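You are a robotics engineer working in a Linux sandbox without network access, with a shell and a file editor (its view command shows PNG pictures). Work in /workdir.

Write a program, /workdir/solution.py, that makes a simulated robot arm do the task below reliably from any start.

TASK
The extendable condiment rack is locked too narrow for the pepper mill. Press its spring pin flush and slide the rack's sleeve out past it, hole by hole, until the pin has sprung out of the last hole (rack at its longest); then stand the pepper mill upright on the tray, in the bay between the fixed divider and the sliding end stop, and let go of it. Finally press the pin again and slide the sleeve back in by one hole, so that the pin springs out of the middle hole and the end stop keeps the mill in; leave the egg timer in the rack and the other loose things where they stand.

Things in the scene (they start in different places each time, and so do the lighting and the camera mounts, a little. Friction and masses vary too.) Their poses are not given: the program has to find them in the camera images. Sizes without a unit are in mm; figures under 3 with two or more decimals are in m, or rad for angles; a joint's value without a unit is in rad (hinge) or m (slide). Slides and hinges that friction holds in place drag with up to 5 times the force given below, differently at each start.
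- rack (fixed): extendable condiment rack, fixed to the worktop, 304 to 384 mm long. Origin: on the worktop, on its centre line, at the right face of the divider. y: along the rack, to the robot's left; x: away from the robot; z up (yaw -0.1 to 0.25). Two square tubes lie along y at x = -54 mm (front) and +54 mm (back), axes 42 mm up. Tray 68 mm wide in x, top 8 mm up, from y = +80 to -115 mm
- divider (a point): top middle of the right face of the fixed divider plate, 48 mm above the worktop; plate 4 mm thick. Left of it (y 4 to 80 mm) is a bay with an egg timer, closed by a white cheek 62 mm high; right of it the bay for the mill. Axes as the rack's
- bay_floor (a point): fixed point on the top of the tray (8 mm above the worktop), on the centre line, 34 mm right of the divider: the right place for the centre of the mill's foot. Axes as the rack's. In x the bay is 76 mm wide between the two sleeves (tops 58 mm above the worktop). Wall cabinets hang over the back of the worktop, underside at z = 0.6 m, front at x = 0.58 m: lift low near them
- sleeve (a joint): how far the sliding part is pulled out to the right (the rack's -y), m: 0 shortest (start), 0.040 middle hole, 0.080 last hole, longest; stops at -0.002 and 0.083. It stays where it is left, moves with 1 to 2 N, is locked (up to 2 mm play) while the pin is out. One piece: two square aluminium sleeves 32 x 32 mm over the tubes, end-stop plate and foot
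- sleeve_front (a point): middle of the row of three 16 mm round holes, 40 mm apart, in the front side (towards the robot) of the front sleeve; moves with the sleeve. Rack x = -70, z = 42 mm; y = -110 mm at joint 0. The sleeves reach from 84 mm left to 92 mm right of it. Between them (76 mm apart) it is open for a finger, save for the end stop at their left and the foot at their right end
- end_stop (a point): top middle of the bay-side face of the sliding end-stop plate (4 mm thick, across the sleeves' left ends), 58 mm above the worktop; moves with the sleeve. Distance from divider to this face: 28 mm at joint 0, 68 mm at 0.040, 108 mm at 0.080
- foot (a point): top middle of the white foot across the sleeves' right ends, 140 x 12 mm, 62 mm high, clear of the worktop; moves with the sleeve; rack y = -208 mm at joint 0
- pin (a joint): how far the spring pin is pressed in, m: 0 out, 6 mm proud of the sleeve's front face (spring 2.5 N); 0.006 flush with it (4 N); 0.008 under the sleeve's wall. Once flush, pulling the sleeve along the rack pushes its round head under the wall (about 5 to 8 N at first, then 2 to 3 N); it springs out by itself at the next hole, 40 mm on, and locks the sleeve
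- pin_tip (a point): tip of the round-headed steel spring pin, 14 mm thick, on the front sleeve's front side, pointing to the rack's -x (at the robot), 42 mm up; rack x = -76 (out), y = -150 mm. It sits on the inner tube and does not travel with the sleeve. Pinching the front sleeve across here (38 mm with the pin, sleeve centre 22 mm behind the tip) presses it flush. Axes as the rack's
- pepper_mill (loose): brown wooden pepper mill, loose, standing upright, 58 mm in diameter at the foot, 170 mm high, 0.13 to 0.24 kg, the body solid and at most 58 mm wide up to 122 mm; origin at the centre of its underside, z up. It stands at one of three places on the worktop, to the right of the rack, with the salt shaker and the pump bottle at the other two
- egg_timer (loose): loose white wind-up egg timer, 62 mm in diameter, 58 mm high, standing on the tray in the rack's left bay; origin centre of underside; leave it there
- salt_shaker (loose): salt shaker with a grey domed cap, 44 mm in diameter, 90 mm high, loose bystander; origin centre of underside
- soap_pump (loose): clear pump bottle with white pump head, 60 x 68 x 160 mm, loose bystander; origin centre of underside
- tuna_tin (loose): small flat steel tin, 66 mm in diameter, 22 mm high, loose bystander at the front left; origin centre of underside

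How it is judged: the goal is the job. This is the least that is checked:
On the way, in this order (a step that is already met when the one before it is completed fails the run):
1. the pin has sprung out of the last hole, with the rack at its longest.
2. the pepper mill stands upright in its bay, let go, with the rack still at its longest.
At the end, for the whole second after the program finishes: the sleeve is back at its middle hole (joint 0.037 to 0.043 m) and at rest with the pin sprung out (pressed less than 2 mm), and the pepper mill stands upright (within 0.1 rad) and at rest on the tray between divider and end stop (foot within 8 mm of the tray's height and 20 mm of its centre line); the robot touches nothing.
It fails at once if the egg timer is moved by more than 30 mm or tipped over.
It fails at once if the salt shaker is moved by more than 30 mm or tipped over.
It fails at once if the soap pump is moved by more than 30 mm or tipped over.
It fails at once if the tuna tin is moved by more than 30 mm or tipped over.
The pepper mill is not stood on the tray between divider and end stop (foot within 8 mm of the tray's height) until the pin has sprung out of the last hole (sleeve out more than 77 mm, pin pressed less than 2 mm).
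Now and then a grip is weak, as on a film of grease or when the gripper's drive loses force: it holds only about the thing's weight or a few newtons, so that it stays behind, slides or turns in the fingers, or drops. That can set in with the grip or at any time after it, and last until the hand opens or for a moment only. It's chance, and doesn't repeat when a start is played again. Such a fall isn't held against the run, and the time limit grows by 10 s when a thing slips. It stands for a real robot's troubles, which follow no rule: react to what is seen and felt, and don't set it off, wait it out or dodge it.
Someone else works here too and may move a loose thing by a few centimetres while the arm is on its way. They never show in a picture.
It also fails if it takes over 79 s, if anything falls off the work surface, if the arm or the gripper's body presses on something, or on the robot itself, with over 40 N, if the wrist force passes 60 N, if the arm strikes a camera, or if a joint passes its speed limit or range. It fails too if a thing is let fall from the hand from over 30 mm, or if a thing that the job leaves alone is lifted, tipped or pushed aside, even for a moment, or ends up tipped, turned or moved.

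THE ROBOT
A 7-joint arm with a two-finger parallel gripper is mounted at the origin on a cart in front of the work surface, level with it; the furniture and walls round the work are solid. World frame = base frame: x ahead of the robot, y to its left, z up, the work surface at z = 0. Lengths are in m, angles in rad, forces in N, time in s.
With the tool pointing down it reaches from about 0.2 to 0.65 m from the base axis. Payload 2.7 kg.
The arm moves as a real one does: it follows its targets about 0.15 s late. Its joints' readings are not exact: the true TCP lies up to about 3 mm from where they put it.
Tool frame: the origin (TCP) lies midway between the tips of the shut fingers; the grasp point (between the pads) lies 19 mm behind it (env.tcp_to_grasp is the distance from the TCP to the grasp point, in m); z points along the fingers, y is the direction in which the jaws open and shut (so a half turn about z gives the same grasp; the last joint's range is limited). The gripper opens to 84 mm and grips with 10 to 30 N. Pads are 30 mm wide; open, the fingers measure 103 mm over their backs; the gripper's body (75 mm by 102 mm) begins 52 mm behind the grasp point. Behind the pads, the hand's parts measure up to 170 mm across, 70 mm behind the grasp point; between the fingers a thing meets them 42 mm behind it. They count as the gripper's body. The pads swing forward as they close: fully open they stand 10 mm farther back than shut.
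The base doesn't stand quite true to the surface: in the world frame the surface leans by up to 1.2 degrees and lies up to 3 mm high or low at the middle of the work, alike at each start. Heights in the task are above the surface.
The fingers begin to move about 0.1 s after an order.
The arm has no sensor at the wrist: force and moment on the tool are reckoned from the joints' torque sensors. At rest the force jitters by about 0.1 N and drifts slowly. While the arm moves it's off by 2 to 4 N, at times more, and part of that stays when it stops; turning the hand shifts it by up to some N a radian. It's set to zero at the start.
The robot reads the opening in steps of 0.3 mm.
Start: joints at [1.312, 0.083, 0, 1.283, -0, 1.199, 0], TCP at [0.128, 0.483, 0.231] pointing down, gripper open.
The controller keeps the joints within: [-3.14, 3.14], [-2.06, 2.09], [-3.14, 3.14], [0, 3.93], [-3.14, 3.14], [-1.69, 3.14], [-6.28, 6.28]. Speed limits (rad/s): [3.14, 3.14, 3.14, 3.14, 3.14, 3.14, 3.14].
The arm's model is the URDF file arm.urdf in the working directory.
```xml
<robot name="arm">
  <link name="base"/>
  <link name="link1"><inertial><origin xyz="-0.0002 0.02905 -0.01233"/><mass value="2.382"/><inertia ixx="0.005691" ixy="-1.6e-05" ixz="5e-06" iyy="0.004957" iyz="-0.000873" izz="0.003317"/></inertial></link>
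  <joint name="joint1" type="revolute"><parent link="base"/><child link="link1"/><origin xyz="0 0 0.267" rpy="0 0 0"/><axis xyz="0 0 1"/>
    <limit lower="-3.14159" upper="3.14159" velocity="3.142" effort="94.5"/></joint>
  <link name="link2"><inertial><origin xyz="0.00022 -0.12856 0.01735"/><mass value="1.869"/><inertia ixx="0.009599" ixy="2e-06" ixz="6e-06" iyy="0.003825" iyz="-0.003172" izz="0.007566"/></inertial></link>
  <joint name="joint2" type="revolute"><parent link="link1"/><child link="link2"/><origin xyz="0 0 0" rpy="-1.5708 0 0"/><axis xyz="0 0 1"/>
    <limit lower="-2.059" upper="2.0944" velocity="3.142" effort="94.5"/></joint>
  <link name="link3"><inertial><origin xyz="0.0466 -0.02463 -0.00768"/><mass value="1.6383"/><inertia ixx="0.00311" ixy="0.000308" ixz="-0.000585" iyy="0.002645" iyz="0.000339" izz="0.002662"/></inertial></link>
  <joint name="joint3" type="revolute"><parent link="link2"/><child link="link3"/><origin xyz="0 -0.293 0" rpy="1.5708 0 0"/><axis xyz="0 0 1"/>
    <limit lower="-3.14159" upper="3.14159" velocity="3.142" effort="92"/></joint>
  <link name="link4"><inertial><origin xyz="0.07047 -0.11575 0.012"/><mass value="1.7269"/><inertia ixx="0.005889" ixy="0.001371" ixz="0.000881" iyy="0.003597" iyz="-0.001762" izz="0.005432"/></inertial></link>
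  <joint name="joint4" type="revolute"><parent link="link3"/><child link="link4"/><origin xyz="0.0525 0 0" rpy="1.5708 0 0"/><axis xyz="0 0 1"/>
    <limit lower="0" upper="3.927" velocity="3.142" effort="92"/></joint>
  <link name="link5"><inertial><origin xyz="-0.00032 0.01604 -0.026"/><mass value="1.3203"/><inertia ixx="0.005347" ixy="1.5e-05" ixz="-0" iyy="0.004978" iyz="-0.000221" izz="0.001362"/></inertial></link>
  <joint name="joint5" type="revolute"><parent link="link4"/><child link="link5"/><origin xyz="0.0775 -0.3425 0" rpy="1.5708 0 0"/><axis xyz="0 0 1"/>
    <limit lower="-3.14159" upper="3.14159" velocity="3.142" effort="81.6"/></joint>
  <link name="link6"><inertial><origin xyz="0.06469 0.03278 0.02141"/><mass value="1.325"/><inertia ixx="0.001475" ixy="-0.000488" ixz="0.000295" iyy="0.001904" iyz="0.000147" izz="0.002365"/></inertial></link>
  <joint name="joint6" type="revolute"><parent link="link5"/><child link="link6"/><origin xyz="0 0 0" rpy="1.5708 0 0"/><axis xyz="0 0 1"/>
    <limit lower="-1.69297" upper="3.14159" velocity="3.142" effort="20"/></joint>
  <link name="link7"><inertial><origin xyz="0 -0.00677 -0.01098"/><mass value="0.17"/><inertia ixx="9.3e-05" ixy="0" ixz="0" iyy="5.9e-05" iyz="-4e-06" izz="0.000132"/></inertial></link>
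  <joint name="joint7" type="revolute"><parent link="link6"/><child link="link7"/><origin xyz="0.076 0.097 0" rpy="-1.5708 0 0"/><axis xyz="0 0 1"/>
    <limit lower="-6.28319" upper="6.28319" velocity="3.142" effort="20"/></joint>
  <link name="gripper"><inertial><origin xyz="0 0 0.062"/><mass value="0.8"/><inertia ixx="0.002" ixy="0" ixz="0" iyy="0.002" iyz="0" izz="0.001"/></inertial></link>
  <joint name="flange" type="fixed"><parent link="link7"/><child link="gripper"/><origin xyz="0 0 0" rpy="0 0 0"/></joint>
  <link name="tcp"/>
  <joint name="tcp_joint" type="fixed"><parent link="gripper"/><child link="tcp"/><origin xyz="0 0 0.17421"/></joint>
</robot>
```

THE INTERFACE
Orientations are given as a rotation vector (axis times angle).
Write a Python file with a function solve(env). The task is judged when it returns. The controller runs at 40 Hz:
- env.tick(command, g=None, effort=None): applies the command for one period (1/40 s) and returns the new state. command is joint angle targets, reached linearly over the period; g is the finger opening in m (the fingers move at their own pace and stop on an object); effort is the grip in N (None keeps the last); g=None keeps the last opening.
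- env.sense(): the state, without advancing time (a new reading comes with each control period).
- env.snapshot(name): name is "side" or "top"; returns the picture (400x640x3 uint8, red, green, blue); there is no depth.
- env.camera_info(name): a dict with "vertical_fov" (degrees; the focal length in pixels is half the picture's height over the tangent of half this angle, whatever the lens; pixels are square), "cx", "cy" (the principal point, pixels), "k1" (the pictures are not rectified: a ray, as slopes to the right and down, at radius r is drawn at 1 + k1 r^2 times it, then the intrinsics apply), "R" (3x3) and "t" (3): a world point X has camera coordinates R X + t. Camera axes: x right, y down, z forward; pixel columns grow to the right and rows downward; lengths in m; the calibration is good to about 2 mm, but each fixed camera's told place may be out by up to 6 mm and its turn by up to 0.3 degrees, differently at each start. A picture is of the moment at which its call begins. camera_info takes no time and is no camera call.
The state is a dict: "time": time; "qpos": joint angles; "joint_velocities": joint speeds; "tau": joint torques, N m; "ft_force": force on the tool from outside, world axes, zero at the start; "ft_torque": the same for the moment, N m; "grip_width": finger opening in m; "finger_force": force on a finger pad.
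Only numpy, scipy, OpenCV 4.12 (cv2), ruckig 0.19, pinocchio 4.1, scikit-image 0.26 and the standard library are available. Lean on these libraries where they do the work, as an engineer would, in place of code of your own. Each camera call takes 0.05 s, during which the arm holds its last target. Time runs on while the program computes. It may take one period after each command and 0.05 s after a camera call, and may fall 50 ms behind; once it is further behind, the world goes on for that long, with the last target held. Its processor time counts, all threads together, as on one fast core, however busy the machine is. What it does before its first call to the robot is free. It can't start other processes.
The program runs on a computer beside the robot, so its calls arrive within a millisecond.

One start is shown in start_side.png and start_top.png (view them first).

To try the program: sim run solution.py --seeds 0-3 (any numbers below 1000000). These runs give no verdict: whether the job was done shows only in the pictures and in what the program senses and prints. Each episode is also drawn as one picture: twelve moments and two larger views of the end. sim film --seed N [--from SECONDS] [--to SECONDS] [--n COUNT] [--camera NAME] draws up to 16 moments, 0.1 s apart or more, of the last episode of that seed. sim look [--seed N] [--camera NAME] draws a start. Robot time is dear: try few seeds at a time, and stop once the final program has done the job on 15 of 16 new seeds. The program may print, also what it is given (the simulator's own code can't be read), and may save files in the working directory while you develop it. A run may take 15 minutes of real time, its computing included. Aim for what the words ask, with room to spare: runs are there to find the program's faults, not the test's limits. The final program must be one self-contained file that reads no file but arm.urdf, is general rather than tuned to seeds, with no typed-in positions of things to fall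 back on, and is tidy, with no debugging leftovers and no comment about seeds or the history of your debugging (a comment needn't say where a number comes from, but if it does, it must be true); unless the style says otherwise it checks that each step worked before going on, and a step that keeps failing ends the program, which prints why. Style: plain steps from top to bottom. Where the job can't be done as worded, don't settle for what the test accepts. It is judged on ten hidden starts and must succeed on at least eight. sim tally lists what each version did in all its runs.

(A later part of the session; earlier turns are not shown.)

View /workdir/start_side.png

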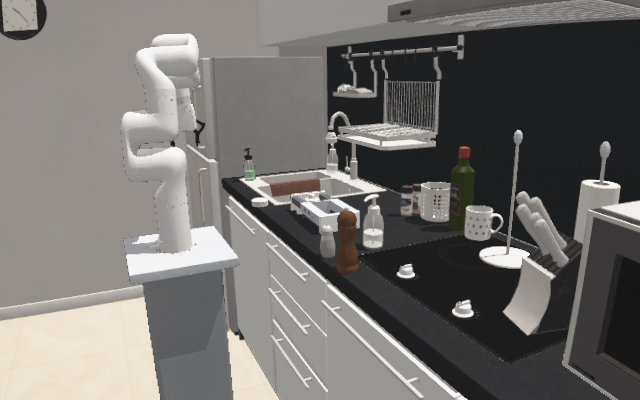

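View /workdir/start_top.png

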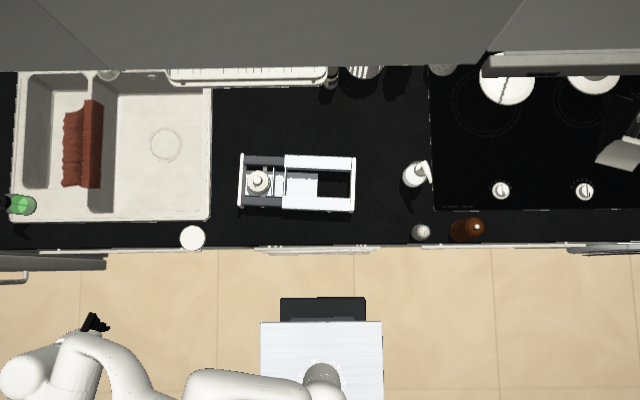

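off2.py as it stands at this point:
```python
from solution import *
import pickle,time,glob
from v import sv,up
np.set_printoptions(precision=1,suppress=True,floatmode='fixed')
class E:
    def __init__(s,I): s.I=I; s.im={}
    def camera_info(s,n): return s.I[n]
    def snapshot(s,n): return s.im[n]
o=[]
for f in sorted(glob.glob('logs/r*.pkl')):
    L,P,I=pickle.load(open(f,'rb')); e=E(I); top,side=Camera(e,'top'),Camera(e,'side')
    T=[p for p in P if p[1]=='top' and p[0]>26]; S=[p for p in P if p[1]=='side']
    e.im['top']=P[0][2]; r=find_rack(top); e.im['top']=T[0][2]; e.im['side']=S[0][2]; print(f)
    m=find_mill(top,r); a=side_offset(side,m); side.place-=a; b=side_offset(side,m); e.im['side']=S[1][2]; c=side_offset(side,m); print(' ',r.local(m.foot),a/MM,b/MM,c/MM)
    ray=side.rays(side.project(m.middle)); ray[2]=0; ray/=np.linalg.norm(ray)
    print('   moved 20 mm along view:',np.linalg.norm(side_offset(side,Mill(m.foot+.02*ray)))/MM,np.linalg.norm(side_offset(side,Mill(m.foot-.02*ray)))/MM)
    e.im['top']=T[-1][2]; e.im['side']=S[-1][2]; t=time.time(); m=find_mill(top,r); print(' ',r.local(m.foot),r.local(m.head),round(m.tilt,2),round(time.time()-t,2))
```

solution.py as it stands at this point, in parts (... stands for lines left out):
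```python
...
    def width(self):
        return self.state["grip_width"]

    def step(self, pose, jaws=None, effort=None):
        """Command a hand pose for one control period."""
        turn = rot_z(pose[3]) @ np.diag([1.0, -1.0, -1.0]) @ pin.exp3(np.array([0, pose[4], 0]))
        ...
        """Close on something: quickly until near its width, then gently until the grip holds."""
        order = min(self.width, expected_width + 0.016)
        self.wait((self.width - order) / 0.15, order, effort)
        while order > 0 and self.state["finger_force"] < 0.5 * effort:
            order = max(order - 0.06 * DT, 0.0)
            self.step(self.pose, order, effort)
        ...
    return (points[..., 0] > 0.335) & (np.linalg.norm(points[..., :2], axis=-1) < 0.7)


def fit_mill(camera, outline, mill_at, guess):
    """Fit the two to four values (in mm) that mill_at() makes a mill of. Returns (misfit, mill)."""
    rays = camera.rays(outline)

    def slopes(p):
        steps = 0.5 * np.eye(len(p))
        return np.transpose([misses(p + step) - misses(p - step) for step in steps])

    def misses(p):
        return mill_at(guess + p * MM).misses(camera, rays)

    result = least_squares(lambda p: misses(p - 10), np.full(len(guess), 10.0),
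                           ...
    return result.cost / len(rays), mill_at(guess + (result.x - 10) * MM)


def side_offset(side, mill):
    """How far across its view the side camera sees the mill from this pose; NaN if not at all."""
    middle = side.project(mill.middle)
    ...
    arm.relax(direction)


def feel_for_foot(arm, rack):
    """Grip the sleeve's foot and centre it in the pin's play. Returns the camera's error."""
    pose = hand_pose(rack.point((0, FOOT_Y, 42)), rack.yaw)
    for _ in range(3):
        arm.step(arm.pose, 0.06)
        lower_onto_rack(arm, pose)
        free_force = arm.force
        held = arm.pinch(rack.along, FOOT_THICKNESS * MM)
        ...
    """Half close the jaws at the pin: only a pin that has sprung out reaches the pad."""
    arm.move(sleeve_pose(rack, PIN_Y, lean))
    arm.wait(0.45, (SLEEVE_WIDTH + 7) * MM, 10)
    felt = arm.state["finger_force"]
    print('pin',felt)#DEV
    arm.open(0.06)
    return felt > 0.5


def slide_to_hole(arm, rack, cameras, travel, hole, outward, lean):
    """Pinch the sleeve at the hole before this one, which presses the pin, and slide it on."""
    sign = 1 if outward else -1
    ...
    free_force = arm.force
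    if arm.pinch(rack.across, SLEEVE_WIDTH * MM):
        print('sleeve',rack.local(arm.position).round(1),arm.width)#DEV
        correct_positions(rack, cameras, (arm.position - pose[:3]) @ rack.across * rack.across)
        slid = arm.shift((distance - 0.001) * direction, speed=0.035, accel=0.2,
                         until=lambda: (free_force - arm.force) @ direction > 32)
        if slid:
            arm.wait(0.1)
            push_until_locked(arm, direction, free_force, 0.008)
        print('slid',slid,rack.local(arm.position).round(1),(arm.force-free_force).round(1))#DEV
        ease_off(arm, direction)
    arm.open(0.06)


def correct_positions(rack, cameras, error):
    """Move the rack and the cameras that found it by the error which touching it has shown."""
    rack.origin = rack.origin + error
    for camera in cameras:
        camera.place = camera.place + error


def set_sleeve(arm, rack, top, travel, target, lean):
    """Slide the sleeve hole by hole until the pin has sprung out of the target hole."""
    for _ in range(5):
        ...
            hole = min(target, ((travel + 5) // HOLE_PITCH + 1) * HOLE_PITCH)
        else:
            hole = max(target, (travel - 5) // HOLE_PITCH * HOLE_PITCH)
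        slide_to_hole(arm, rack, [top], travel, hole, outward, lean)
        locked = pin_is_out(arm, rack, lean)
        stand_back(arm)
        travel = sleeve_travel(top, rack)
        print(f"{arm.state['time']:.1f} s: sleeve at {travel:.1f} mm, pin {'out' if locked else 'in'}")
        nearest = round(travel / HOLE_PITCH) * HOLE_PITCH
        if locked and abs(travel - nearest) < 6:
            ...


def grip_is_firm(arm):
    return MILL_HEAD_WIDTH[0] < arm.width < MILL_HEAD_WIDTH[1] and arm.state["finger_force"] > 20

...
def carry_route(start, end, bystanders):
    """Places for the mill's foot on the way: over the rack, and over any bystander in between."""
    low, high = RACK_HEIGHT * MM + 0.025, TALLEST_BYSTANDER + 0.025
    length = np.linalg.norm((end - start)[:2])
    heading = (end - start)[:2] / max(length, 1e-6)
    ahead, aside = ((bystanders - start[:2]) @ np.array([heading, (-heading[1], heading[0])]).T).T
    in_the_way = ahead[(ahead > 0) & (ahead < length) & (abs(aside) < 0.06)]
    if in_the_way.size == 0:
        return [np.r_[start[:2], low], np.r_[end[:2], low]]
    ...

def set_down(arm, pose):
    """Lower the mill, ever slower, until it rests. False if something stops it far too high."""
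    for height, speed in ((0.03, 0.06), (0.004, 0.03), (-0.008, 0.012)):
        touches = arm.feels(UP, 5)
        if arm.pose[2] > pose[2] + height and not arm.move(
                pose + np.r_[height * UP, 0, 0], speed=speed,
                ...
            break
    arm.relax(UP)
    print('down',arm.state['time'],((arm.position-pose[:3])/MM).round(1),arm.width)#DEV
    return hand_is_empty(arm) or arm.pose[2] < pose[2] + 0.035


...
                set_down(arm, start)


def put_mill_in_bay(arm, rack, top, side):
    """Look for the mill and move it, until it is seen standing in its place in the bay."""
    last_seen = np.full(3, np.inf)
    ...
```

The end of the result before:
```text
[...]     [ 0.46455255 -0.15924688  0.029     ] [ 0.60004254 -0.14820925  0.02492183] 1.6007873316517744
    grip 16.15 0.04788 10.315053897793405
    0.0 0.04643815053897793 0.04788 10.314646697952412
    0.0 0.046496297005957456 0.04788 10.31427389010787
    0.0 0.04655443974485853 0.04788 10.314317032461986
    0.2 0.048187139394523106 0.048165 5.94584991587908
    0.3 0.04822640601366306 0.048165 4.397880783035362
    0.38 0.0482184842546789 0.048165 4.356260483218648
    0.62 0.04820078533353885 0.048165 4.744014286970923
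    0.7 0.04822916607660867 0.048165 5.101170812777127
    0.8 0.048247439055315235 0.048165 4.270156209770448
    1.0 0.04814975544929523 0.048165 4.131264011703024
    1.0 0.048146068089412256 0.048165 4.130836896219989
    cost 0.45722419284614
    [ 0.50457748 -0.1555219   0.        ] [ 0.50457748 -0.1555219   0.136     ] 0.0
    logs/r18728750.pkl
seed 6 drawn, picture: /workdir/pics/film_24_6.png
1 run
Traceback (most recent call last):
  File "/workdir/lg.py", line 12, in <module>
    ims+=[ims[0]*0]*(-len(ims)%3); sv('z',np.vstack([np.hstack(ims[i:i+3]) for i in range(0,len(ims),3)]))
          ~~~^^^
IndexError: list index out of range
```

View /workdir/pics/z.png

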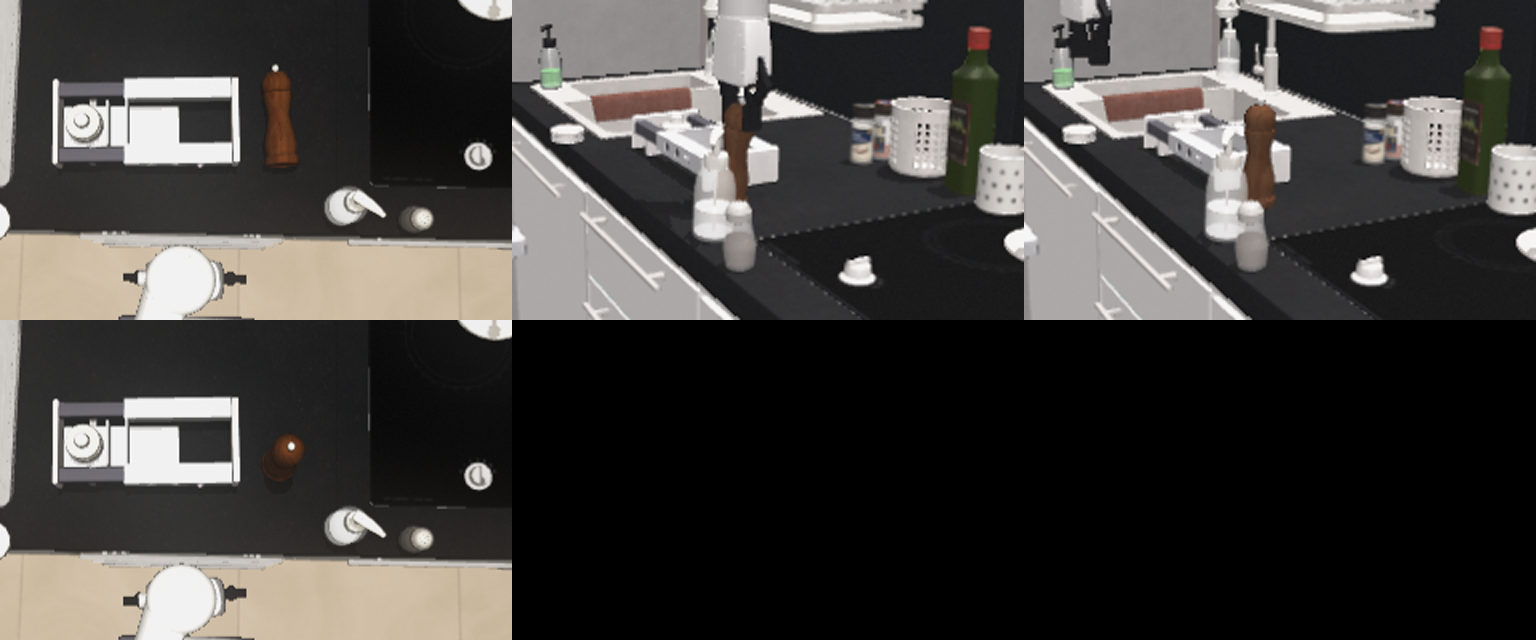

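```bash
cd /workdir; python - <<'E'
s=open('solution.py').read()
s=''.join(l for l in s.splitlines(True) if '#DEV' not in l)
def rep(a,b):
    global s
    assert s.count(a)==1,a
    s=s.replace(a,b)
a=s.index("def fit_mill"); b=s.index("def side_offset")
s=s[:a]+'''def fit_mill(camera, outline, mill_at, guess):
    """Fit the values that mill_at() makes a mill of to an outline. Returns (misfit, mill)."""
    rays = camera.rays(outline)
    result = least_squares(lambda change: mill_at(guess + change).misses(camera, rays),
                           np.zeros(len(guess)), x_scale=0.01, loss="soft_l1", ftol=1e-3,
                           max_nfev=25)
    return result.cost / len(rays), mill_at(guess + result.x)


'''+s[b:]
rep('''        slid = arm.shift((distance - 0.001) * direction, speed=0.035, accel=0.2,
                         until=lambda: (free_force - arm.force) @ direction > 32)
        if slid:
            arm.wait(0.1)
            push_until_locked(arm, direction, free_force, 0.008)
        ease_off(arm, direction)
''','''        if arm.shift((distance - 0.001) * direction, speed=0.035, accel=0.2,
                     until=lambda: (free_force - arm.force) @ direction > 27 or arm.squeeze < 15):
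            arm.wait(0.1)
            push_until_locked(arm, direction, free_force, 0.008)
            ease_off(arm, direction)
        else:
            print("the sleeve sticks or the grip on it is weak")
            arm.relax(direction)
''')
rep('''    def step(self''','''    @property
    def squeeze(self):
        return self.state["finger_force"]

    def step(self''')
s=s.replace('arm.state["finger_force"]','arm.squeeze').replace('self.state["finger_force"] < 0.5','self.squeeze < 0.5')
rep("arm.step(arm.pose, 0.06)\n        lower","arm.step(arm.pose, 0.054)\n        lower")
rep("def slide_to_hole(arm, rack, cameras,","def slide_to_hole(arm, rack, top,")
rep("correct_positions(rack, cameras, (arm","correct_positions(rack, top, (arm")
rep("slide_to_hole(arm, rack, [top],","slide_to_hole(arm, rack, top,")
rep('''def correct_positions(rack, cameras, error):
    """Move the rack and the cameras that found it by the error which touching it has shown."""
    rack.origin = rack.origin + error
    for camera in cameras:
        camera.place = camera.place + error


''','')
rep('''def feel_for_foot(''','''def correct_positions(rack, top, error):
    """Move the rack, and the camera that found it, by the error which touching it has shown."""
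    rack.origin = rack.origin + error
    top.place = top.place + error


def feel_for_foot(''')
rep('''        print(f"{arm.state['time']:.1f} s: sleeve at {travel:.1f} mm, pin {'out' if locked else 'in'}")''','''        print(f"sleeve at {travel:.1f} mm, pin {'out' if locked else 'in'}")''')
rep("abs(aside) < 0.06","abs(aside) < 0.07")
rep('''    length = np.linalg.norm((end - start)[:2])
''','''    length = np.linalg.norm((end - start)[:2])
    if length < 0.06:   # already in the bay
        low = end[2] + 0.006
''')
rep('''    for height, speed in ((0.03, 0.06), (0.004, 0.03), (-0.008, 0.012)):
        touches = arm.feels(UP, 5)''','''    for height, speed, force in ((0.03, 0.06, 7), (0.004, 0.03, 7), (-0.008, 0.012, 4.5)):
        touches = arm.feels(UP, force)''')
rep("arm.pose[2] < pose[2] + 0.035","arm.pose[2] < pose[2] + 0.027")
a=s.index("def put_mill_in_bay")
s=s[:a]+'''def stands_in_bay(rack, mill, margin):
    """Is the mill upright on the tray, within this many mm of its place along the rack?"""
    x, y, _ = rack.local(mill.foot)
    print(f"mill at x {x:.1f}, y {y:.1f} mm in the rack's frame, tilted {mill.tilt:.2f} rad")
    return mill.tilt < 0.1 and abs(x) < 10 and abs(y - BAY_Y) < margin


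def put_mill_in_bay(arm, rack, top, side):
    """Look for the mill and move it, until it is seen standing in its place in the bay."""
    earlier = None
    for _ in range(7):
        mill = find_mill(top, rack)
        if stands_in_bay(rack, mill, margin=3.5):
            return
        if mill.tilt > 0.1:
            stand_mill_up(arm, mill)
        else:
            bystanders = find_bystanders(top, rack)
            seen = side_offset(side, mill)
            hover_over(arm, mill.head, clearest_yaw(mill, bystanders, rack.yaw), JAWS_OPEN)
            # The arm now hides the mill from above, so the side camera tells if it has been moved.
            # If two looks from above agree, a change seen from the side is the hand's shadow.
            unchanged = np.linalg.norm(side_offset(side, mill) - seen) < 2.5 * MM
            seen_twice = earlier is not None and np.linalg.norm(mill.foot - earlier.foot) < 2 * MM
            if not (unchanged or seen_twice):
                print("the mill may have been moved: looking again")
            elif grip_head(arm, mill.head, 30):
                carry_mill(arm, rack, mill, bystanders)
        earlier = mill
        arm.open(max(arm.width, 0.07))
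        arm.rise_to(LOOK_POINT[2])
        stand_back(arm)
    raise Failure("the pepper mill could not be stood in its bay")


# ---------------------------------------------------------------- the job

def solve(env):
    arm = Arm(env)
    top, side = Camera(env, "top"), Camera(env, "side")
    try:
        # 1. Find the rack in the picture, and by touch how far off the picture is.
        rack = find_rack(top)
        correct_positions(rack, top, feel_for_foot(arm, rack))

        # 2. Pull the sleeve out to the last hole.
        set_sleeve(arm, rack, top, 0, LAST_HOLE, lean=0.0)

        # 3. Stand the mill in its bay.
        put_mill_in_bay(arm, rack, top, side)

        # 4. Push the sleeve back by one hole, with the hand leaning away from the mill.
        set_sleeve(arm, rack, top, LAST_HOLE, MIDDLE_HOLE, lean=0.3)
        if not stands_in_bay(rack, find_mill(top, rack), margin=7):
            raise Failure("the pepper mill no longer stands in its bay")
        print("done")
    except Failure as failure:
        print(f"stopped: {failure}")
'''
open('solution.py','w').write(s)
E
python off2.py | head -48; cat solution.py; awk 'length>100' solution.py
```

```text
logs/r17804399.pkl
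  [  66.2 -388.6    0.0] [-4.6  2.7  2.3] [ 0.0 -0.0 -0.0] [ 0.1 -0.1 -0.1]
   moved 20 mm along view: 5.743923669199642 6.108367888271661
  [  1.3 -34.5   8.0] [  1.3 -34.5 144.0] 0.0 0.02
logs/r17813044.pkl
  [ -89.6 -501.7    0.0] [-3.7  0.2 -5.3] [0.0 0.0 0.1] [-0.1 -0.1 -0.5]
   moved 20 mm along view: 7.555151059187423 4.704862758552011
  [  2.4 -33.1   8.0] [  2.4 -33.1 144.0] 0.0 0.02
logs/r17814882.pkl
  [-231.2 -387.9    0.0] [ 9.1 -6.2 -6.5] [ 0.0 -0.0 -0.0] [-0.0 -0.1 -0.3]
   moved 20 mm along view: 7.004816311656408 5.516509743381431
  [  0.0 -35.2   8.0] [  0.0 -35.2 144.0] 0.0 0.02
logs/r18067749.pkl
  [-158.0 -351.4    0.0] [-0.6 -1.3 -5.3] [ 0.0 -0.0  0.0] [ 0.0 -0.3 -1.0]
   moved 20 mm along view: 6.13556250593493 4.806158034258791
  [-149.4 -334.6    0.0] [-149.4 -334.6  136.0] 0.0 0.02
logs/r18073022.pkl
  [  15.8 -393.2    0.0] [ 6.1 -3.8 -3.1] [0.0 0.0 0.0] [ 0.1 -0.1 -0.1]
   moved 20 mm along view: 7.019759102894114 2.701405854498604
  [ -3.2 -64.0   8.0] [ -3.2 -64.0 144.0] 0.0 0.02
logs/r18074600.pkl
  [-169.6 -399.5    0.0] [-1.1  1.1  2.2] [-0.0 -0.0 -0.0] [ 0.1 -0.1 -0.2]
   moved 20 mm along view: 6.56513942365692 5.5462288144885
  [-116.1 -209.1   29.0] [-142.7  -75.8   24.9] 1.6 0.09
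logs/r18077080.pkl
  [ -19.3 -381.9    0.0] [0.6 0.2 1.7] [0.0 0.0 0.0] [-0.0 -0.0 -0.0]
   moved 20 mm along view: 6.096641875268576 5.724067660533915
  [  -2.3 -152.6    0.0] [  -2.3 -152.6  136.0] 0.0 0.01
logs/r18171448.pkl
  [-123.6 -420.2    0.0] [-7.3  3.0 -0.7] [0.0 0.0 0.0] [-0.3 -0.8 -3.3]
   moved 20 mm along view: 7.843399119165236 0.9100257897616758
  [-123.7 -420.2    0.0] [-123.7 -420.2  136.0] 0.0 0.02
logs/r18419286.pkl
  [-169.5 -399.5    0.0] [-1.2  1.1  2.2] [ 0.0 -0.0 -0.0] [ 0.0 -0.0 -0.1]
   moved 20 mm along view: 6.275170756698188 5.638905685828905
"""Extend the condiment rack, stand the pepper mill in its bay and close the rack by one hole.

Positions are in the worktop frame: the base frame, tilted so that the worktop is z = 0.
A hand pose is (x, y, z, yaw, lean) of the TCP. At lean 0 the hand points down and its jaws
open along the heading yaw - 90 degrees; lean turns the hand about the jaws' direction.
"""
import cv2
import numpy as np
import pinocchio as pin
from ruckig import InputParameter, Ruckig, Synchronization, Trajectory
from scipy.ndimage import distance_transform_edt, map_coordinates
from scipy.optimize import least_squares

MM = 1e-3
DT = 1 / 40
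UP = np.array([0.0, 0.0, 1.0])

# The worktop frame in the base frame, measured by touching the worktop at five points.
WORKTOP = pin.SE3(pin.exp3(np.array([0.0185, -0.007, 0.0])), np.array([0.0, 0.0, -0.0048]))

# The rack, in mm in its own frame, with the sleeve at its shortest.
HOLE_PITCH = 40
MIDDLE_HOLE, LAST_HOLE = 40, 80
SLEEVE_X, SLEEVE_WIDTH, PIN_Y, PIN_PLAY = -54, 32, -150, 2
FOOT_Y, FOOT_THICKNESS, RACK_HEIGHT = -208, 12, 62
BAY_Y, TRAY_Z = -34, 8
# Edges that show bright against dark from above: one end, other end, outward normal.
RACK_EDGES = [((70, -35, 58), (70, -195, 58), (1, 0, 0)),
              ((-70, -35, 58), (-70, -135, 58), (-1, 0, 0)),
              ((-60, -214, 62), (60, -214, 62), (0, -1, 0)),
              ((-60, 90, 62), (60, 90, 62), (0, 1, 0))]

# The wooden part of the mill: height and radius in mm.
MILL_PROFILE = np.array([(0, 28), (10, 29), (16, 26), (35, 27), (55, 24.5), (75, 19), (90, 18.5),
                         (105, 21), (120, 24), (126, 23), (138, 25), (148, 22.5), (156, 15),
                         (161, 4)])
MILL_HEIGHT, MILL_RADIUS, MILL_GRIP_HEIGHT = 0.170, 0.029, 0.136
MILL_HEAD_WIDTH = (0.043, 0.056)
TALLEST_BYSTANDER = 0.160

JAWS_OPEN = 0.084
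LOOK_POINT = np.array([0.28, 0.0, 0.21])    # the arm hides neither rack nor mill from here


class Failure(Exception):
    """A step could not be done; the text says why."""


def rot_z(angle):
    return pin.exp3(angle * UP)


def hand_pose(point, yaw, lean=0.0):
    return np.array([*point, yaw, lean])


# ---------------------------------------------------------------- the arm

class Arm:
    """Straight-line motion of the hand, and what it feels."""
    JOINTS = [0, 1, 3, 4, 5, 6]     # joint 3 stays at zero, which keeps the elbow up

    def __init__(self, env):
        self.env = env
        self.model = pin.buildModelFromUrdf("arm.urdf")
        self.data = self.model.createData()
        self.tcp = self.model.getFrameId("tcp")
        self.state = env.sense()
        self.q = np.array(self.state["qpos"])
        start = WORKTOP.actInv(self.forward(self.q))
        self.pose = hand_pose(start.translation, np.arctan2(*start.rotation[1::-1, 0]))

    def forward(self, q):
        pin.framesForwardKinematics(self.model, self.data, q)
        return self.data.oMf[self.tcp].copy()

    @property
    def position(self):
        """Where the TCP is, which differs from its target when something pushes on it."""
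        return WORKTOP.actInv(self.forward(np.array(self.state["qpos"]))).translation

    @property
    def force(self):
        return WORKTOP.rotation.T @ self.state["ft_force"]

    @property
    def width(self):
        return self.state["grip_width"]

    @property
    def squeeze(self):
        return self.state["finger_force"]

    def step(self, pose, jaws=None, effort=None):
        """Command a hand pose for one control period."""
        turn = rot_z(pose[3]) @ np.diag([1.0, -1.0, -1.0]) @ pin.exp3(np.array([0, pose[4], 0]))
        goal = WORKTOP * pin.SE3(turn, np.array(pose[:3]))
        q = self.q.copy()
        for _ in range(3):
            now = self.forward(q)
            error = np.r_[goal.translation - now.translation,
                          pin.log3(goal.rotation @ now.rotation.T)]
            jacobian = pin.computeFrameJacobian(self.model, self.data, q, self.tcp,
                                                pin.LOCAL_WORLD_ALIGNED)
            q[self.JOINTS] += np.linalg.solve(jacobian[:, self.JOINTS], error)
        if np.abs(q - self.q).max() > 2.8 * DT:
            raise Failure(f"the hand cannot reach {np.round(pose[:3], 3)}")
        self.q, self.pose = q, np.array(pose)
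        self.state = self.env.tick(q, jaws, effort)

    def wait(self, seconds, jaws=None, effort=None):
        for _ in range(round(seconds / DT)):
            self.step(self.pose, jaws, effort)

    def move(self, goal, speed=0.4, accel=1.0, until=None):
        """Go straight to a pose. Returns False if until() became true on the way."""
        plan = InputParameter(5)
        plan.current_position, plan.target_position = list(self.pose), list(goal)
        plan.max_velocity = [speed] * 3 + [1.6, 1.0]
        plan.max_acceleration = [accel] * 3 + [5.0, 3.0]
        plan.max_jerk = [8 * accel] * 3 + [30.0, 20.0]
        plan.synchronization = Synchronization.Phase
        path = Trajectory(5)
        Ruckig(5).calculate(plan, path)
        for t in np.arange(DT, path.duration + 4 * DT, DT):
            self.step(path.at_time(min(t, path.duration))[0])
            if until is not None and until():
                return False
        return True

    def shift(self, offset, **options):
        return self.move(self.pose + np.r_[offset, 0, 0], **options)

    def rise_to(self, height):
        if height > self.pose[2]:
            self.shift((height - self.pose[2]) * UP)

    def feels(self, direction, newtons):
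        """A test for move(): has the force along a direction risen by this much since now?"""
        before = self.force
        return lambda: (self.force - before) @ direction > newtons

    def relax(self, *directions):
        """Bring the target to where the hand is, along these directions. Returns the distance."""
        give = sum((self.position - self.pose[:3]) @ axis * axis for axis in directions)
        self.step(self.pose + np.r_[give, 0, 0])
        return np.linalg.norm(give)

    def open(self, width):
        self.wait(0.15 + abs(width - self.width) / 0.14, width)

    def close(self, expected_width, effort):
        """Close on something: quickly until near its width, then gently until the grip holds."""
        order = min(self.width, expected_width + 0.016)
        self.wait((self.width - order) / 0.15, order, effort)
        while order > 0 and self.squeeze < 0.5 * effort:
            order = max(order - 0.06 * DT, 0.0)
            self.step(self.pose, order, effort)
        self.wait(0.2, 0.0, effort)

    def pinch(self, direction, thickness):
        """Grip a part of the rack and let it centre the hand. True if the width is right."""
        self.close(thickness, 12)
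        for effort in (12, 30, 30, 30, 30, 30):
            give = self.relax(direction, UP)
            self.wait(0.25, 0.0, effort)
            if give < 0.4 * MM and effort == 30:
                break
        return abs(self.width - thickness) < 2 * MM


# ---------------------------------------------------------------- the cameras

class Camera:
    """A fixed camera, posed in the worktop frame."""

    def __init__(self, env, name):
        info = env.camera_info(name)
        self.env, self.name = env, name
        self.rotation = np.array(info["R"]) @ WORKTOP.rotation
        self.place = WORKTOP.actInv(-np.array(info["R"]).T @ np.array(info["t"]))
        self.focal = 200 / np.tan(np.radians(info["vertical_fov"]) / 2)
        self.centre = np.array([info["cx"], info["cy"]])
        self.k1 = info["k1"]

    def picture(self):
        return self.env.snapshot(self.name).astype(np.float32)

    def project(self, points):
        seen = (points - self.place) @ self.rotation.T
        slope = seen[..., :2] / seen[..., 2:]
        return self.centre + self.focal * slope * (1 + self.k1 * (slope ** 2).sum(-1)[..., None])

    def rays(self, pixels):
        slope = drawn = (pixels - self.centre) / self.focal
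        for _ in range(5):
            slope = drawn / (1 + self.k1 * (slope ** 2).sum(-1)[..., None])
        rays = np.concatenate([slope, np.ones_like(slope[..., :1])], -1) @ self.rotation
        return rays / np.linalg.norm(rays, axis=-1, keepdims=True)

    def locate(self, pixels, height):
        rays = self.rays(pixels)
        return self.place + rays * (height - self.place[2]) / rays[..., 2:]

    def sample(self, image, points):
        pixels = self.project(points)
        return map_coordinates(image, [pixels[..., 1], pixels[..., 0]], order=1)


class Rack:
    """The rack's frame."""

    def __init__(self, x, y, yaw):
        self.origin, self.yaw, self.axes = np.array([x, y, 0.0]), yaw, rot_z(yaw)
        self.across, self.along = self.axes[:, 0], self.axes[:, 1]

    def point(self, millimetres):
        return self.origin + MM * np.asarray(millimetres, float) @ self.axes.T

    def local(self, points):
        return (points - self.origin) @ self.axes / MM


def grid(xs, ys, z):
    return np.stack(np.meshgrid(xs, ys, [z], indexing="ij"), -1)[:, :, 0]


def edge_position(profiles, steps):
    """Where each brightness profile, sampled at these steps, falls from bright to dark."""
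    weight = np.clip(-np.diff(profiles), 0, None) ** 2 + 1e-9
    return weight @ (steps[1:] + steps[:-1]) / 2 / weight.sum(-1)


def find_rack(top):
    """Match the closed rack's outline in a plan view, then fit its edges."""
    gray = top.picture().mean(2)
    plan = grid(np.arange(0.28, 0.72, 0.003), np.arange(-0.25, 0.42, 0.003), 0.058)
    view = top.sample(gray, plan)
    cells = grid(np.arange(-44, 45) * 3.0, np.arange(-84, 45) * 3.0, 0)
    matches = []
    for yaw in np.arange(-0.16, 0.32, 0.03):
        x, y, _ = np.moveaxis(cells @ rot_z(yaw), -1, 0)
        gap = (abs(x) < 38) & (y < -115) & (y > -202)
        tubes = (abs(x) > 38) & (y > -26) & (y < 80)
        bright = (abs(x) < 70) & (y > -214) & (y < 90) & ~gap & ~tubes
        scores = cv2.matchTemplate(view, bright.astype(np.float32), cv2.TM_CCOEFF_NORMED)
        _, score, _, (column, row) = cv2.minMaxLoc(scores)
        matches.append((score, *plan[row + 44, column + 84, :2], yaw))
    score, *pose = max(matches)
    if score < 0.55:
        raise Failure("the rack is not to be seen")

    steps = np.arange(-8, 8.1, 0.5)
    points = np.concatenate([np.linspace(a, b, 40) for a, b, _ in RACK_EDGES])
    normals = np.repeat([normal for _, _, normal in RACK_EDGES], 40, axis=0)
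    for _ in range(4):
        rack = Rack(*pose)
        profiles = top.sample(gray, rack.point(points[:, None] + steps[:, None] * normals[:, None]))
        seen = rack.point(points + edge_position(profiles, steps)[:, None] * normals)
        pose = least_squares(lambda p: ((Rack(*p).local(seen) - points) * normals).sum(1),
                             pose, loss="soft_l1", x_scale=[1, 1, 10]).x
    return Rack(*pose)


def sleeve_travel(top, rack):
    """How far the sleeve is out, in mm, from the outer edge of its foot."""
    travels = np.arange(-10, 95, 0.5)
    points = grid(np.arange(-60, 61, 4), FOOT_Y - FOOT_THICKNESS / 2 - travels, RACK_HEIGHT)
    profile = np.median(top.sample(top.picture().mean(2), rack.point(points)), axis=0)
    edge = np.flatnonzero(profile > (profile.min() + profile.max()) / 2)[-1]
    near = slice(max(edge - 10, 0), edge + 12)
    return edge_position(profile[near], travels[near])


class Mill:
    """The mill's pose: the centre of its foot, and its axis."""
    heights, radii = np.meshgrid(np.arange(-120, 280.0), np.arange(150.0), indexing="ij")
    solid = radii < np.interp(heights, *MILL_PROFILE.T + [[0], [0.5]], left=0, right=0)
    distances = np.where(solid, 0.5 - distance_transform_edt(solid),
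                         distance_transform_edt(~solid) - 0.5)

    def __init__(self, foot, axis=UP):
        self.foot, self.axis = np.array(foot, float), axis / np.linalg.norm(axis)
        self.middle = self.foot + MILL_HEIGHT / 2 * self.axis
        self.head = self.foot + MILL_GRIP_HEIGHT * self.axis
        self.tilt = np.arccos(self.axis[2])

    def misses(self, camera, rays):
        """By how many mm each ray passes outside the mill (negative: through it)."""
        reach = rays @ (self.middle - camera.place)
        reach = reach[:, None] + np.arange(-0.09, 0.091, 0.003)
        points = (camera.place + reach[..., None] * rays[:, None] - self.foot) / MM
        height = points @ self.axis
        radius = np.sqrt(np.maximum((points ** 2).sum(-1) - height ** 2, 0))
        return map_coordinates(self.distances, [height + 120, radius], order=1,
                               mode="nearest").min(1)


def brown_outlines(picture):
    """Outlines, in pixels, of the brown patches in a picture, the largest first."""
    red, green, blue = np.moveaxis(cv2.blur(picture, (1, 3)), -1, 0)
    brown = (red - green > np.maximum(6, 0.075 * (red + green))) & (green > 0.9 * blue)
    outlines, _ = cv2.findContours(brown.astype(np.uint8), cv2.RETR_EXTERNAL,
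< truncated lines 339-363 >
... np.concatenate(outlines),
                       lambda p: Mill(mill.foot + p @ side.rotation[:2], mill.axis), np.zeros(2))
    return seen.foot - mill.foot


def find_mill(top, rack):
    """Fit the mill's shape to its outline from above: standing, or else lying or leaning."""
    outline = next((o for o in brown_outlines(top.picture())
                    if len(o) > 40 and within_reach(top.locate(o.mean(0), 0.07))), None)
    if outline is None:
        raise Failure("the pepper mill is not to be seen")
    plan = top.locate(outline, 0.05)
    middle = plan.mean(0)[:2]
    x, y, _ = rack.local(plan.mean(0))
    floor = TRAY_Z * MM if abs(x) < 40 and -130 < y < 0 else 0.0
    on_rack = abs(x) < 70 and FOOT_Y - LAST_HOLE < y < 90

    def standing(p):
        return Mill([*p, floor])

    def lying(p):
        return Mill([*p[:2], MILL_RADIUS + (0.055 if on_rack else 0)],
                    np.r_[p[2:], -0.03 * np.linalg.norm(p[2:])])

    def leaning(p):
        sine = np.sin(np.arctan2(np.linalg.norm(p[2:]), 0.1))
        return Mill([*p[:2], floor + MILL_RADIUS * sine], np.r_[p[2:], 0.1])

    misfit, mill = fit_mill(top, outline, standing, middle)
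    if misfit < 2.5:
        return mill
    length = 0.07 * np.linalg.svd(plan[:, :2] - middle, full_matrices=False)[2][0]
    fits = [fit_mill(top, outline, lying, np.r_[middle - way, 2 * way]) for way in (length, -length)]
    if on_rack or min(misfit for misfit, _ in fits) > 2.0:
        fits += [fit_mill(top, outline, leaning, np.r_[middle - way / 2, way])
                 for way in (length, -length)]
    return min(fits, key=lambda fit: fit[0])[1]


def find_bystanders(top, rack):
    """Points (x, y) covered by the small bright things that stand to the right of the rack."""
    gray = top.picture().min(2).astype(np.uint8)
    small = cv2.morphologyEx(gray, cv2.MORPH_TOPHAT, np.ones((45, 45), np.uint8)) > 45
    things = cv2.morphologyEx(small.astype(np.uint8), cv2.MORPH_OPEN, np.ones((5, 5), np.uint8))
    points = top.locate(np.argwhere(things)[:, ::-1].astype(float), 0.07)
    x, y, _ = rack.local(points).T
    beside_rack = (y < 0) & ((abs(x) > 85) | (y < FOOT_Y - LAST_HOLE - 20))
    return points[within_reach(points) & beside_rack, :2]


# ---------------------------------------------------------------- the rack

def stand_back(arm):
    """Lift the hand clear and take it out of the top camera's view."""
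    arm.rise_to(0.09)
    arm.move(hand_pose(LOOK_POINT, arm.pose[3]), speed=0.5, accel=1.5)


def lower_onto_rack(arm, pose):
    """Bring the open fingers down either side of a part of the rack."""
    arm.move(np.r_[pose[:2], 0.09, pose[3:]], speed=0.5, accel=1.5)
    if not arm.move(pose, speed=0.12, until=arm.feels(UP, 12)):
        arm.shift(0.06 * UP)
        raise Failure("the fingers came down on something at the rack")
    arm.wait(0.1)


def push_until_locked(arm, direction, free_force, distance):
    """Push the gripped sleeve slowly until the pin stops it. Returns where the hand is then."""
    arm.shift(distance * direction, speed=0.012,
              until=lambda: (free_force - arm.force) @ direction > 13)
    arm.wait(0.15)
    return arm.position


def ease_off(arm, direction):
    """Draw the gripped sleeve back from the pin, into the middle of its play."""
    locked = arm.position
    arm.relax(direction)
    arm.shift(-0.006 * direction, speed=0.012,
              until=lambda: (locked - arm.position) @ direction > 0.8 * PIN_PLAY * MM)
    arm.relax(direction)


def correct_positions(rack, top, error):
    """Move the rack, and the camera that found it, by the error which touching it has shown."""
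    rack.origin = rack.origin + error
    top.place = top.place + error


def feel_for_foot(arm, rack):
    """Grip the sleeve's foot and centre it in the pin's play. Returns the camera's error."""
    pose = hand_pose(rack.point((0, FOOT_Y, 42)), rack.yaw)
    for _ in range(3):
        arm.step(arm.pose, 0.054)
        lower_onto_rack(arm, pose)
        free_force = arm.force
        held = arm.pinch(rack.along, FOOT_THICKNESS * MM)
        if held:
            ends = [push_until_locked(arm, sign * rack.along, free_force, distance)
                    for sign, distance in ((1, 0.008), (-1, 0.016))]
            held = abs(arm.width - FOOT_THICKNESS * MM) < 2 * MM and (
                np.linalg.norm(ends[0] - ends[1]) < 7 * MM)
            ease_off(arm, -rack.along)
        arm.open(0.04)
        arm.rise_to(0.09)
        if held:
            return (np.mean(ends, axis=0) - pose[:3]) @ rack.along * rack.along
    raise Failure("the sleeve's foot could not be gripped")


def sleeve_pose(rack, y, lean):
    """The hand pose with the pads on the front sleeve at this y, at the pin's height."""
    tips = (SLEEVE_X, y + 15 * np.sin(lean), 42 - 15 * np.cos(lean))
    return hand_pose(rack.point(tips), rack.yaw + np.pi / 2, lean)


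def pin_is_out(arm, rack, lean):
    """Half close the jaws at the pin: only a pin that has sprung out reaches the pad."""
    arm.move(sleeve_pose(rack, PIN_Y, lean))
    arm.wait(0.45, (SLEEVE_WIDTH + 7) * MM, 10)
    felt = arm.squeeze
    arm.open(0.06)
    return felt > 0.5


def slide_to_hole(arm, rack, top, travel, hole, outward, lean):
    """Pinch the sleeve at the hole before this one, which presses the pin, and slide it on."""
    sign = 1 if outward else -1
    direction, distance = -sign * rack.along, sign * (hole - travel) * MM
    pose = sleeve_pose(rack, PIN_Y + (hole - sign * HOLE_PITCH) - travel, lean)
    arm.step(arm.pose, 0.076)
    lower_onto_rack(arm, pose)
    free_force = arm.force
    if arm.pinch(rack.across, SLEEVE_WIDTH * MM):
        correct_positions(rack, top, (arm.position - pose[:3]) @ rack.across * rack.across)
        if arm.shift((distance - 0.001) * direction, speed=0.035, accel=0.2,
                     until=lambda: (free_force - arm.force) @ direction > 27 or arm.squeeze < 15):
            arm.wait(0.1)
            push_until_locked(arm, direction, free_force, 0.008)
            ease_off(arm, direction)
        else:
            print("the sleeve sticks or the grip on it is weak")
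            arm.relax(direction)
    arm.open(0.06)


def set_sleeve(arm, rack, top, travel, target, lean):
    """Slide the sleeve hole by hole until the pin has sprung out of the target hole."""
    for _ in range(5):
        outward = target > travel
        if outward:
            hole = min(target, ((travel + 5) // HOLE_PITCH + 1) * HOLE_PITCH)
        else:
            hole = max(target, (travel - 5) // HOLE_PITCH * HOLE_PITCH)
        slide_to_hole(arm, rack, top, travel, hole, outward, lean)
        locked = pin_is_out(arm, rack, lean)
        stand_back(arm)
        travel = sleeve_travel(top, rack)
        print(f"sleeve at {travel:.1f} mm, pin {'out' if locked else 'in'}")
        nearest = round(travel / HOLE_PITCH) * HOLE_PITCH
        if locked and abs(travel - nearest) < 6:
            travel = nearest
            if travel == target:
                return
    raise Failure(f"the sleeve does not lock at {target} mm")


# ---------------------------------------------------------------- the mill

def clearest_yaw(mill, bystanders, preferred):
    """The hand's yaw nearest to the preferred one that keeps the open fingers clear."""
    def clearance(yaw):
        backs = mill.head[:2] + np.outer([-0.05, 0.05], rot_z(yaw)[:2, 1])
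        return np.linalg.norm(bystanders[:, None] - backs, axis=-1).min(initial=0.07)
    return max((preferred + turn for turn in np.radians([0, 30, -30, 60, -60, 90])), key=clearance)


def grip_is_firm(arm):
    return MILL_HEAD_WIDTH[0] < arm.width < MILL_HEAD_WIDTH[1] and arm.squeeze > 20


def hand_is_empty(arm):
    return arm.width < 0.02


def hover_over(arm, point, yaw, jaws):
    """Bring the open hand above a point, with the fingertips higher than anything there."""
    arm.step(arm.pose, jaws)
    arm.move(hand_pose([*point[:2], LOOK_POINT[2]], yaw), speed=0.5, accel=1.5)


def grip_head(arm, head, effort):
    """Go down from above the mill's head and grip it. False if something is in the way."""
    pose = hand_pose(head - arm.env.tcp_to_grasp * UP, arm.pose[3])
    pose[2] = max(pose[2], 0.004)
    if not arm.move(pose, speed=0.12, until=arm.feels(UP, 10)):
        arm.relax(UP)
        arm.shift(0.002 * UP)
        if arm.pose[2] > pose[2] + 0.014:
            print("the fingers came down on something at the mill")
            return False
    arm.close(0.05, effort)
    return MILL_HEAD_WIDTH[0] < arm.width < MILL_HEAD_WIDTH[1]


def stand_mill_up(arm, mill):
    """Tip a fallen mill up about the rim of its foot, while its head swivels between the pads."""
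    if mill.foot[2] > RACK_HEIGHT * MM:
        raise Failure("the pepper mill has fallen on top of the rack")
    heading = np.arctan2(mill.axis[1], mill.axis[0])
    forward, hinge, _ = rot_z(heading).T
    head = mill.foot + 0.144 * mill.axis
    rim = mill.foot + MILL_RADIUS * np.cross(hinge, mill.axis)
    hover_over(arm, head, (heading + np.pi / 2) % np.pi - np.pi / 2, 0.07)
    if not grip_head(arm, head, 10):
        return
    # A lying mill is also drawn forward, so that it ends on ground that it covered before.
    draw = 2 * MILL_RADIUS * forward * (mill.tilt > 1.3)
    start, jaws = arm.pose, arm.width - 1.5 * MM
    for share in (1 - np.cos(np.linspace(0, np.pi, 110))) / 2:
        swung = rim + pin.exp3(-share * mill.tilt * hinge) @ (head - rim)
        jaws += 0.01 * MM * (arm.squeeze - 4.5)
        arm.step(start + np.r_[swung - head + min(2 * share, 1) * draw, 0, 0], jaws)
    arm.wait(0.2)


def carry_route(start, end, bystanders):
    """Places for the mill's foot on the way: over the rack, and over any bystander in between."""
    low, high = RACK_HEIGHT * MM + 0.025, TALLEST_BYSTANDER + 0.025
    length = np.linalg.norm((end - start)[:2])
    if length < 0.06:   # already in the bay
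        low = end[2] + 0.006
    heading = (end - start)[:2] / max(length, 1e-6)
    ahead, aside = ((bystanders - start[:2]) @ np.array([heading, (-heading[1], heading[0])]).T).T
    in_the_way = ahead[(ahead > 0) & (ahead < length) & (abs(aside) < 0.07)]
    if in_the_way.size == 0:
        return [np.r_[start[:2], low], np.r_[end[:2], low]]
    past = start[:2] + heading * min(in_the_way.max() + 0.06, length)
    return [np.r_[start[:2], high], np.r_[past, high], np.r_[end[:2], low]]


def set_down(arm, pose):
    """Lower the mill, ever slower, until it rests. False if something stops it far too high."""
    for height, speed, force in ((0.03, 0.06, 7), (0.004, 0.03, 7), (-0.008, 0.012, 4.5)):
        touches = arm.feels(UP, force)
        if arm.pose[2] > pose[2] + height and not arm.move(
                pose + np.r_[height * UP, 0, 0], speed=speed,
                until=lambda: touches() or hand_is_empty(arm)):
            break
    arm.relax(UP)
    return hand_is_empty(arm) or arm.pose[2] < pose[2] + 0.027


def carry_mill(arm, rack, mill, bystanders):
    """Carry the gripped mill to its bay and set it down, or put it back if that goes wrong."""
    bay = rack.point((0, BAY_Y, TRAY_Z))
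    start, hang = arm.pose, arm.pose[:3] - mill.foot
    lift, *onward = carry_route(mill.foot, bay, bystanders)
    route = [hand_pose(lift + hang, start[3])] + [hand_pose(p + hang, rack.yaw) for p in onward]

    def follow(poses):
        return all(arm.move(p, speed=0.3, until=lambda: hand_is_empty(arm)) for p in poses)

    if not arm.move(route[0], speed=0.3, until=lambda: not grip_is_firm(arm)):
        print("the grip on the mill is weak: putting it back")
        arm.relax(UP)
        set_down(arm, start)
    elif not follow(route[1:]):
        print("the mill has slipped out of the hand")
    else:
        arm.wait(0.1)
        if not set_down(arm, hand_pose(bay + hang, rack.yaw)):
            print("the mill does not go into the bay: putting it back")
            if follow(route[::-1]):
                set_down(arm, start)


def stands_in_bay(rack, mill, margin):
    """Is the mill upright on the tray, within this many mm of its place along the rack?"""
    x, y, _ = rack.local(mill.foot)
    print(f"mill at x {x:.1f}, y {y:.1f} mm in the rack's frame, tilted {mill.tilt:.2f} rad")
    return mill.tilt < 0.1 and abs(x) < 10 and abs(y - BAY_Y) < margin


def put_mill_in_bay(arm, rack, top, side):
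    """Look for the mill and move it, until it is seen standing in its place in the bay."""
    earlier = None
    for _ in range(7):
        mill = find_mill(top, rack)
        if stands_in_bay(rack, mill, margin=3.5):
            return
        if mill.tilt > 0.1:
            stand_mill_up(arm, mill)
        else:
            bystanders = find_bystanders(top, rack)
            seen = side_offset(side, mill)
            hover_over(arm, mill.head, clearest_yaw(mill, bystanders, rack.yaw), JAWS_OPEN)
            # The arm now hides the mill from above, so the side camera tells if it has been moved.
            # If two looks from above agree, a change seen from the side is the hand's shadow.
            unchanged = np.linalg.norm(side_offset(side, mill) - seen) < 2.5 * MM
            seen_twice = earlier is not None and np.linalg.norm(mill.foot - earlier.foot) < 2 * MM
            if not (unchanged or seen_twice):
                print("the mill may have been moved: looking again")
            elif grip_head(arm, mill.head, 30):
                carry_mill(arm, rack, mill, bystanders)
        earlier = mill
        arm.open(max(arm.width, 0.07))
        arm.rise_to(LOOK_POINT[2])
        stand_back(arm)
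    raise Failure("the pepper mill could not be stood in its bay")


# ---------------------------------------------------------------- the job

def solve(env):
    arm = Arm(env)
    top, side = Camera(env, "top"), Camera(env, "side")
    try:
        # 1. Find the rack in the picture, and by touch how far off the picture is.
        rack = find_rack(top)
        correct_positions(rack, top, feel_for_foot(arm, rack))

        # 2. Pull the sleeve out to the last hole.
        set_sleeve(arm, rack, top, 0, LAST_HOLE, lean=0.0)

        # 3. Stand the mill in its bay.
        put_mill_in_bay(arm, rack, top, side)

        # 4. Push the sleeve back by one hole, with the hand leaning away from the mill.
        set_sleeve(arm, rack, top, LAST_HOLE, MIDDLE_HOLE, lean=0.3)
        if not stands_in_bay(rack, find_mill(top, rack), margin=7):
            raise Failure("the pepper mill no longer stands in its bay")
        print("done")
    except Failure as failure:
        print(f"stopped: {failure}")
    fits = [fit_mill(top, outline, lying, np.r_[middle - way, 2 * way]) for way in (length, -length)]
Traceback (most recent call last):
  File "/workdir/off2.py", line 17, in <module>
    e.im['top']=T[-1][2]; e.im['side']=S[-1][2]; t=time.time(); m=find_mill(top,r); print(' ',r.local(m.foot),r.local(m.head),round(m.tilt,2),round(time.time()-t,2))
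                                                                  ~~~~~~~~~^^^^^^^
  File "/workdir/solution.py", line 338, in find_mill
    raise Failure("the pepper mill is not to be seen")
solution.Failure: the pepper mill is not to be seen
```

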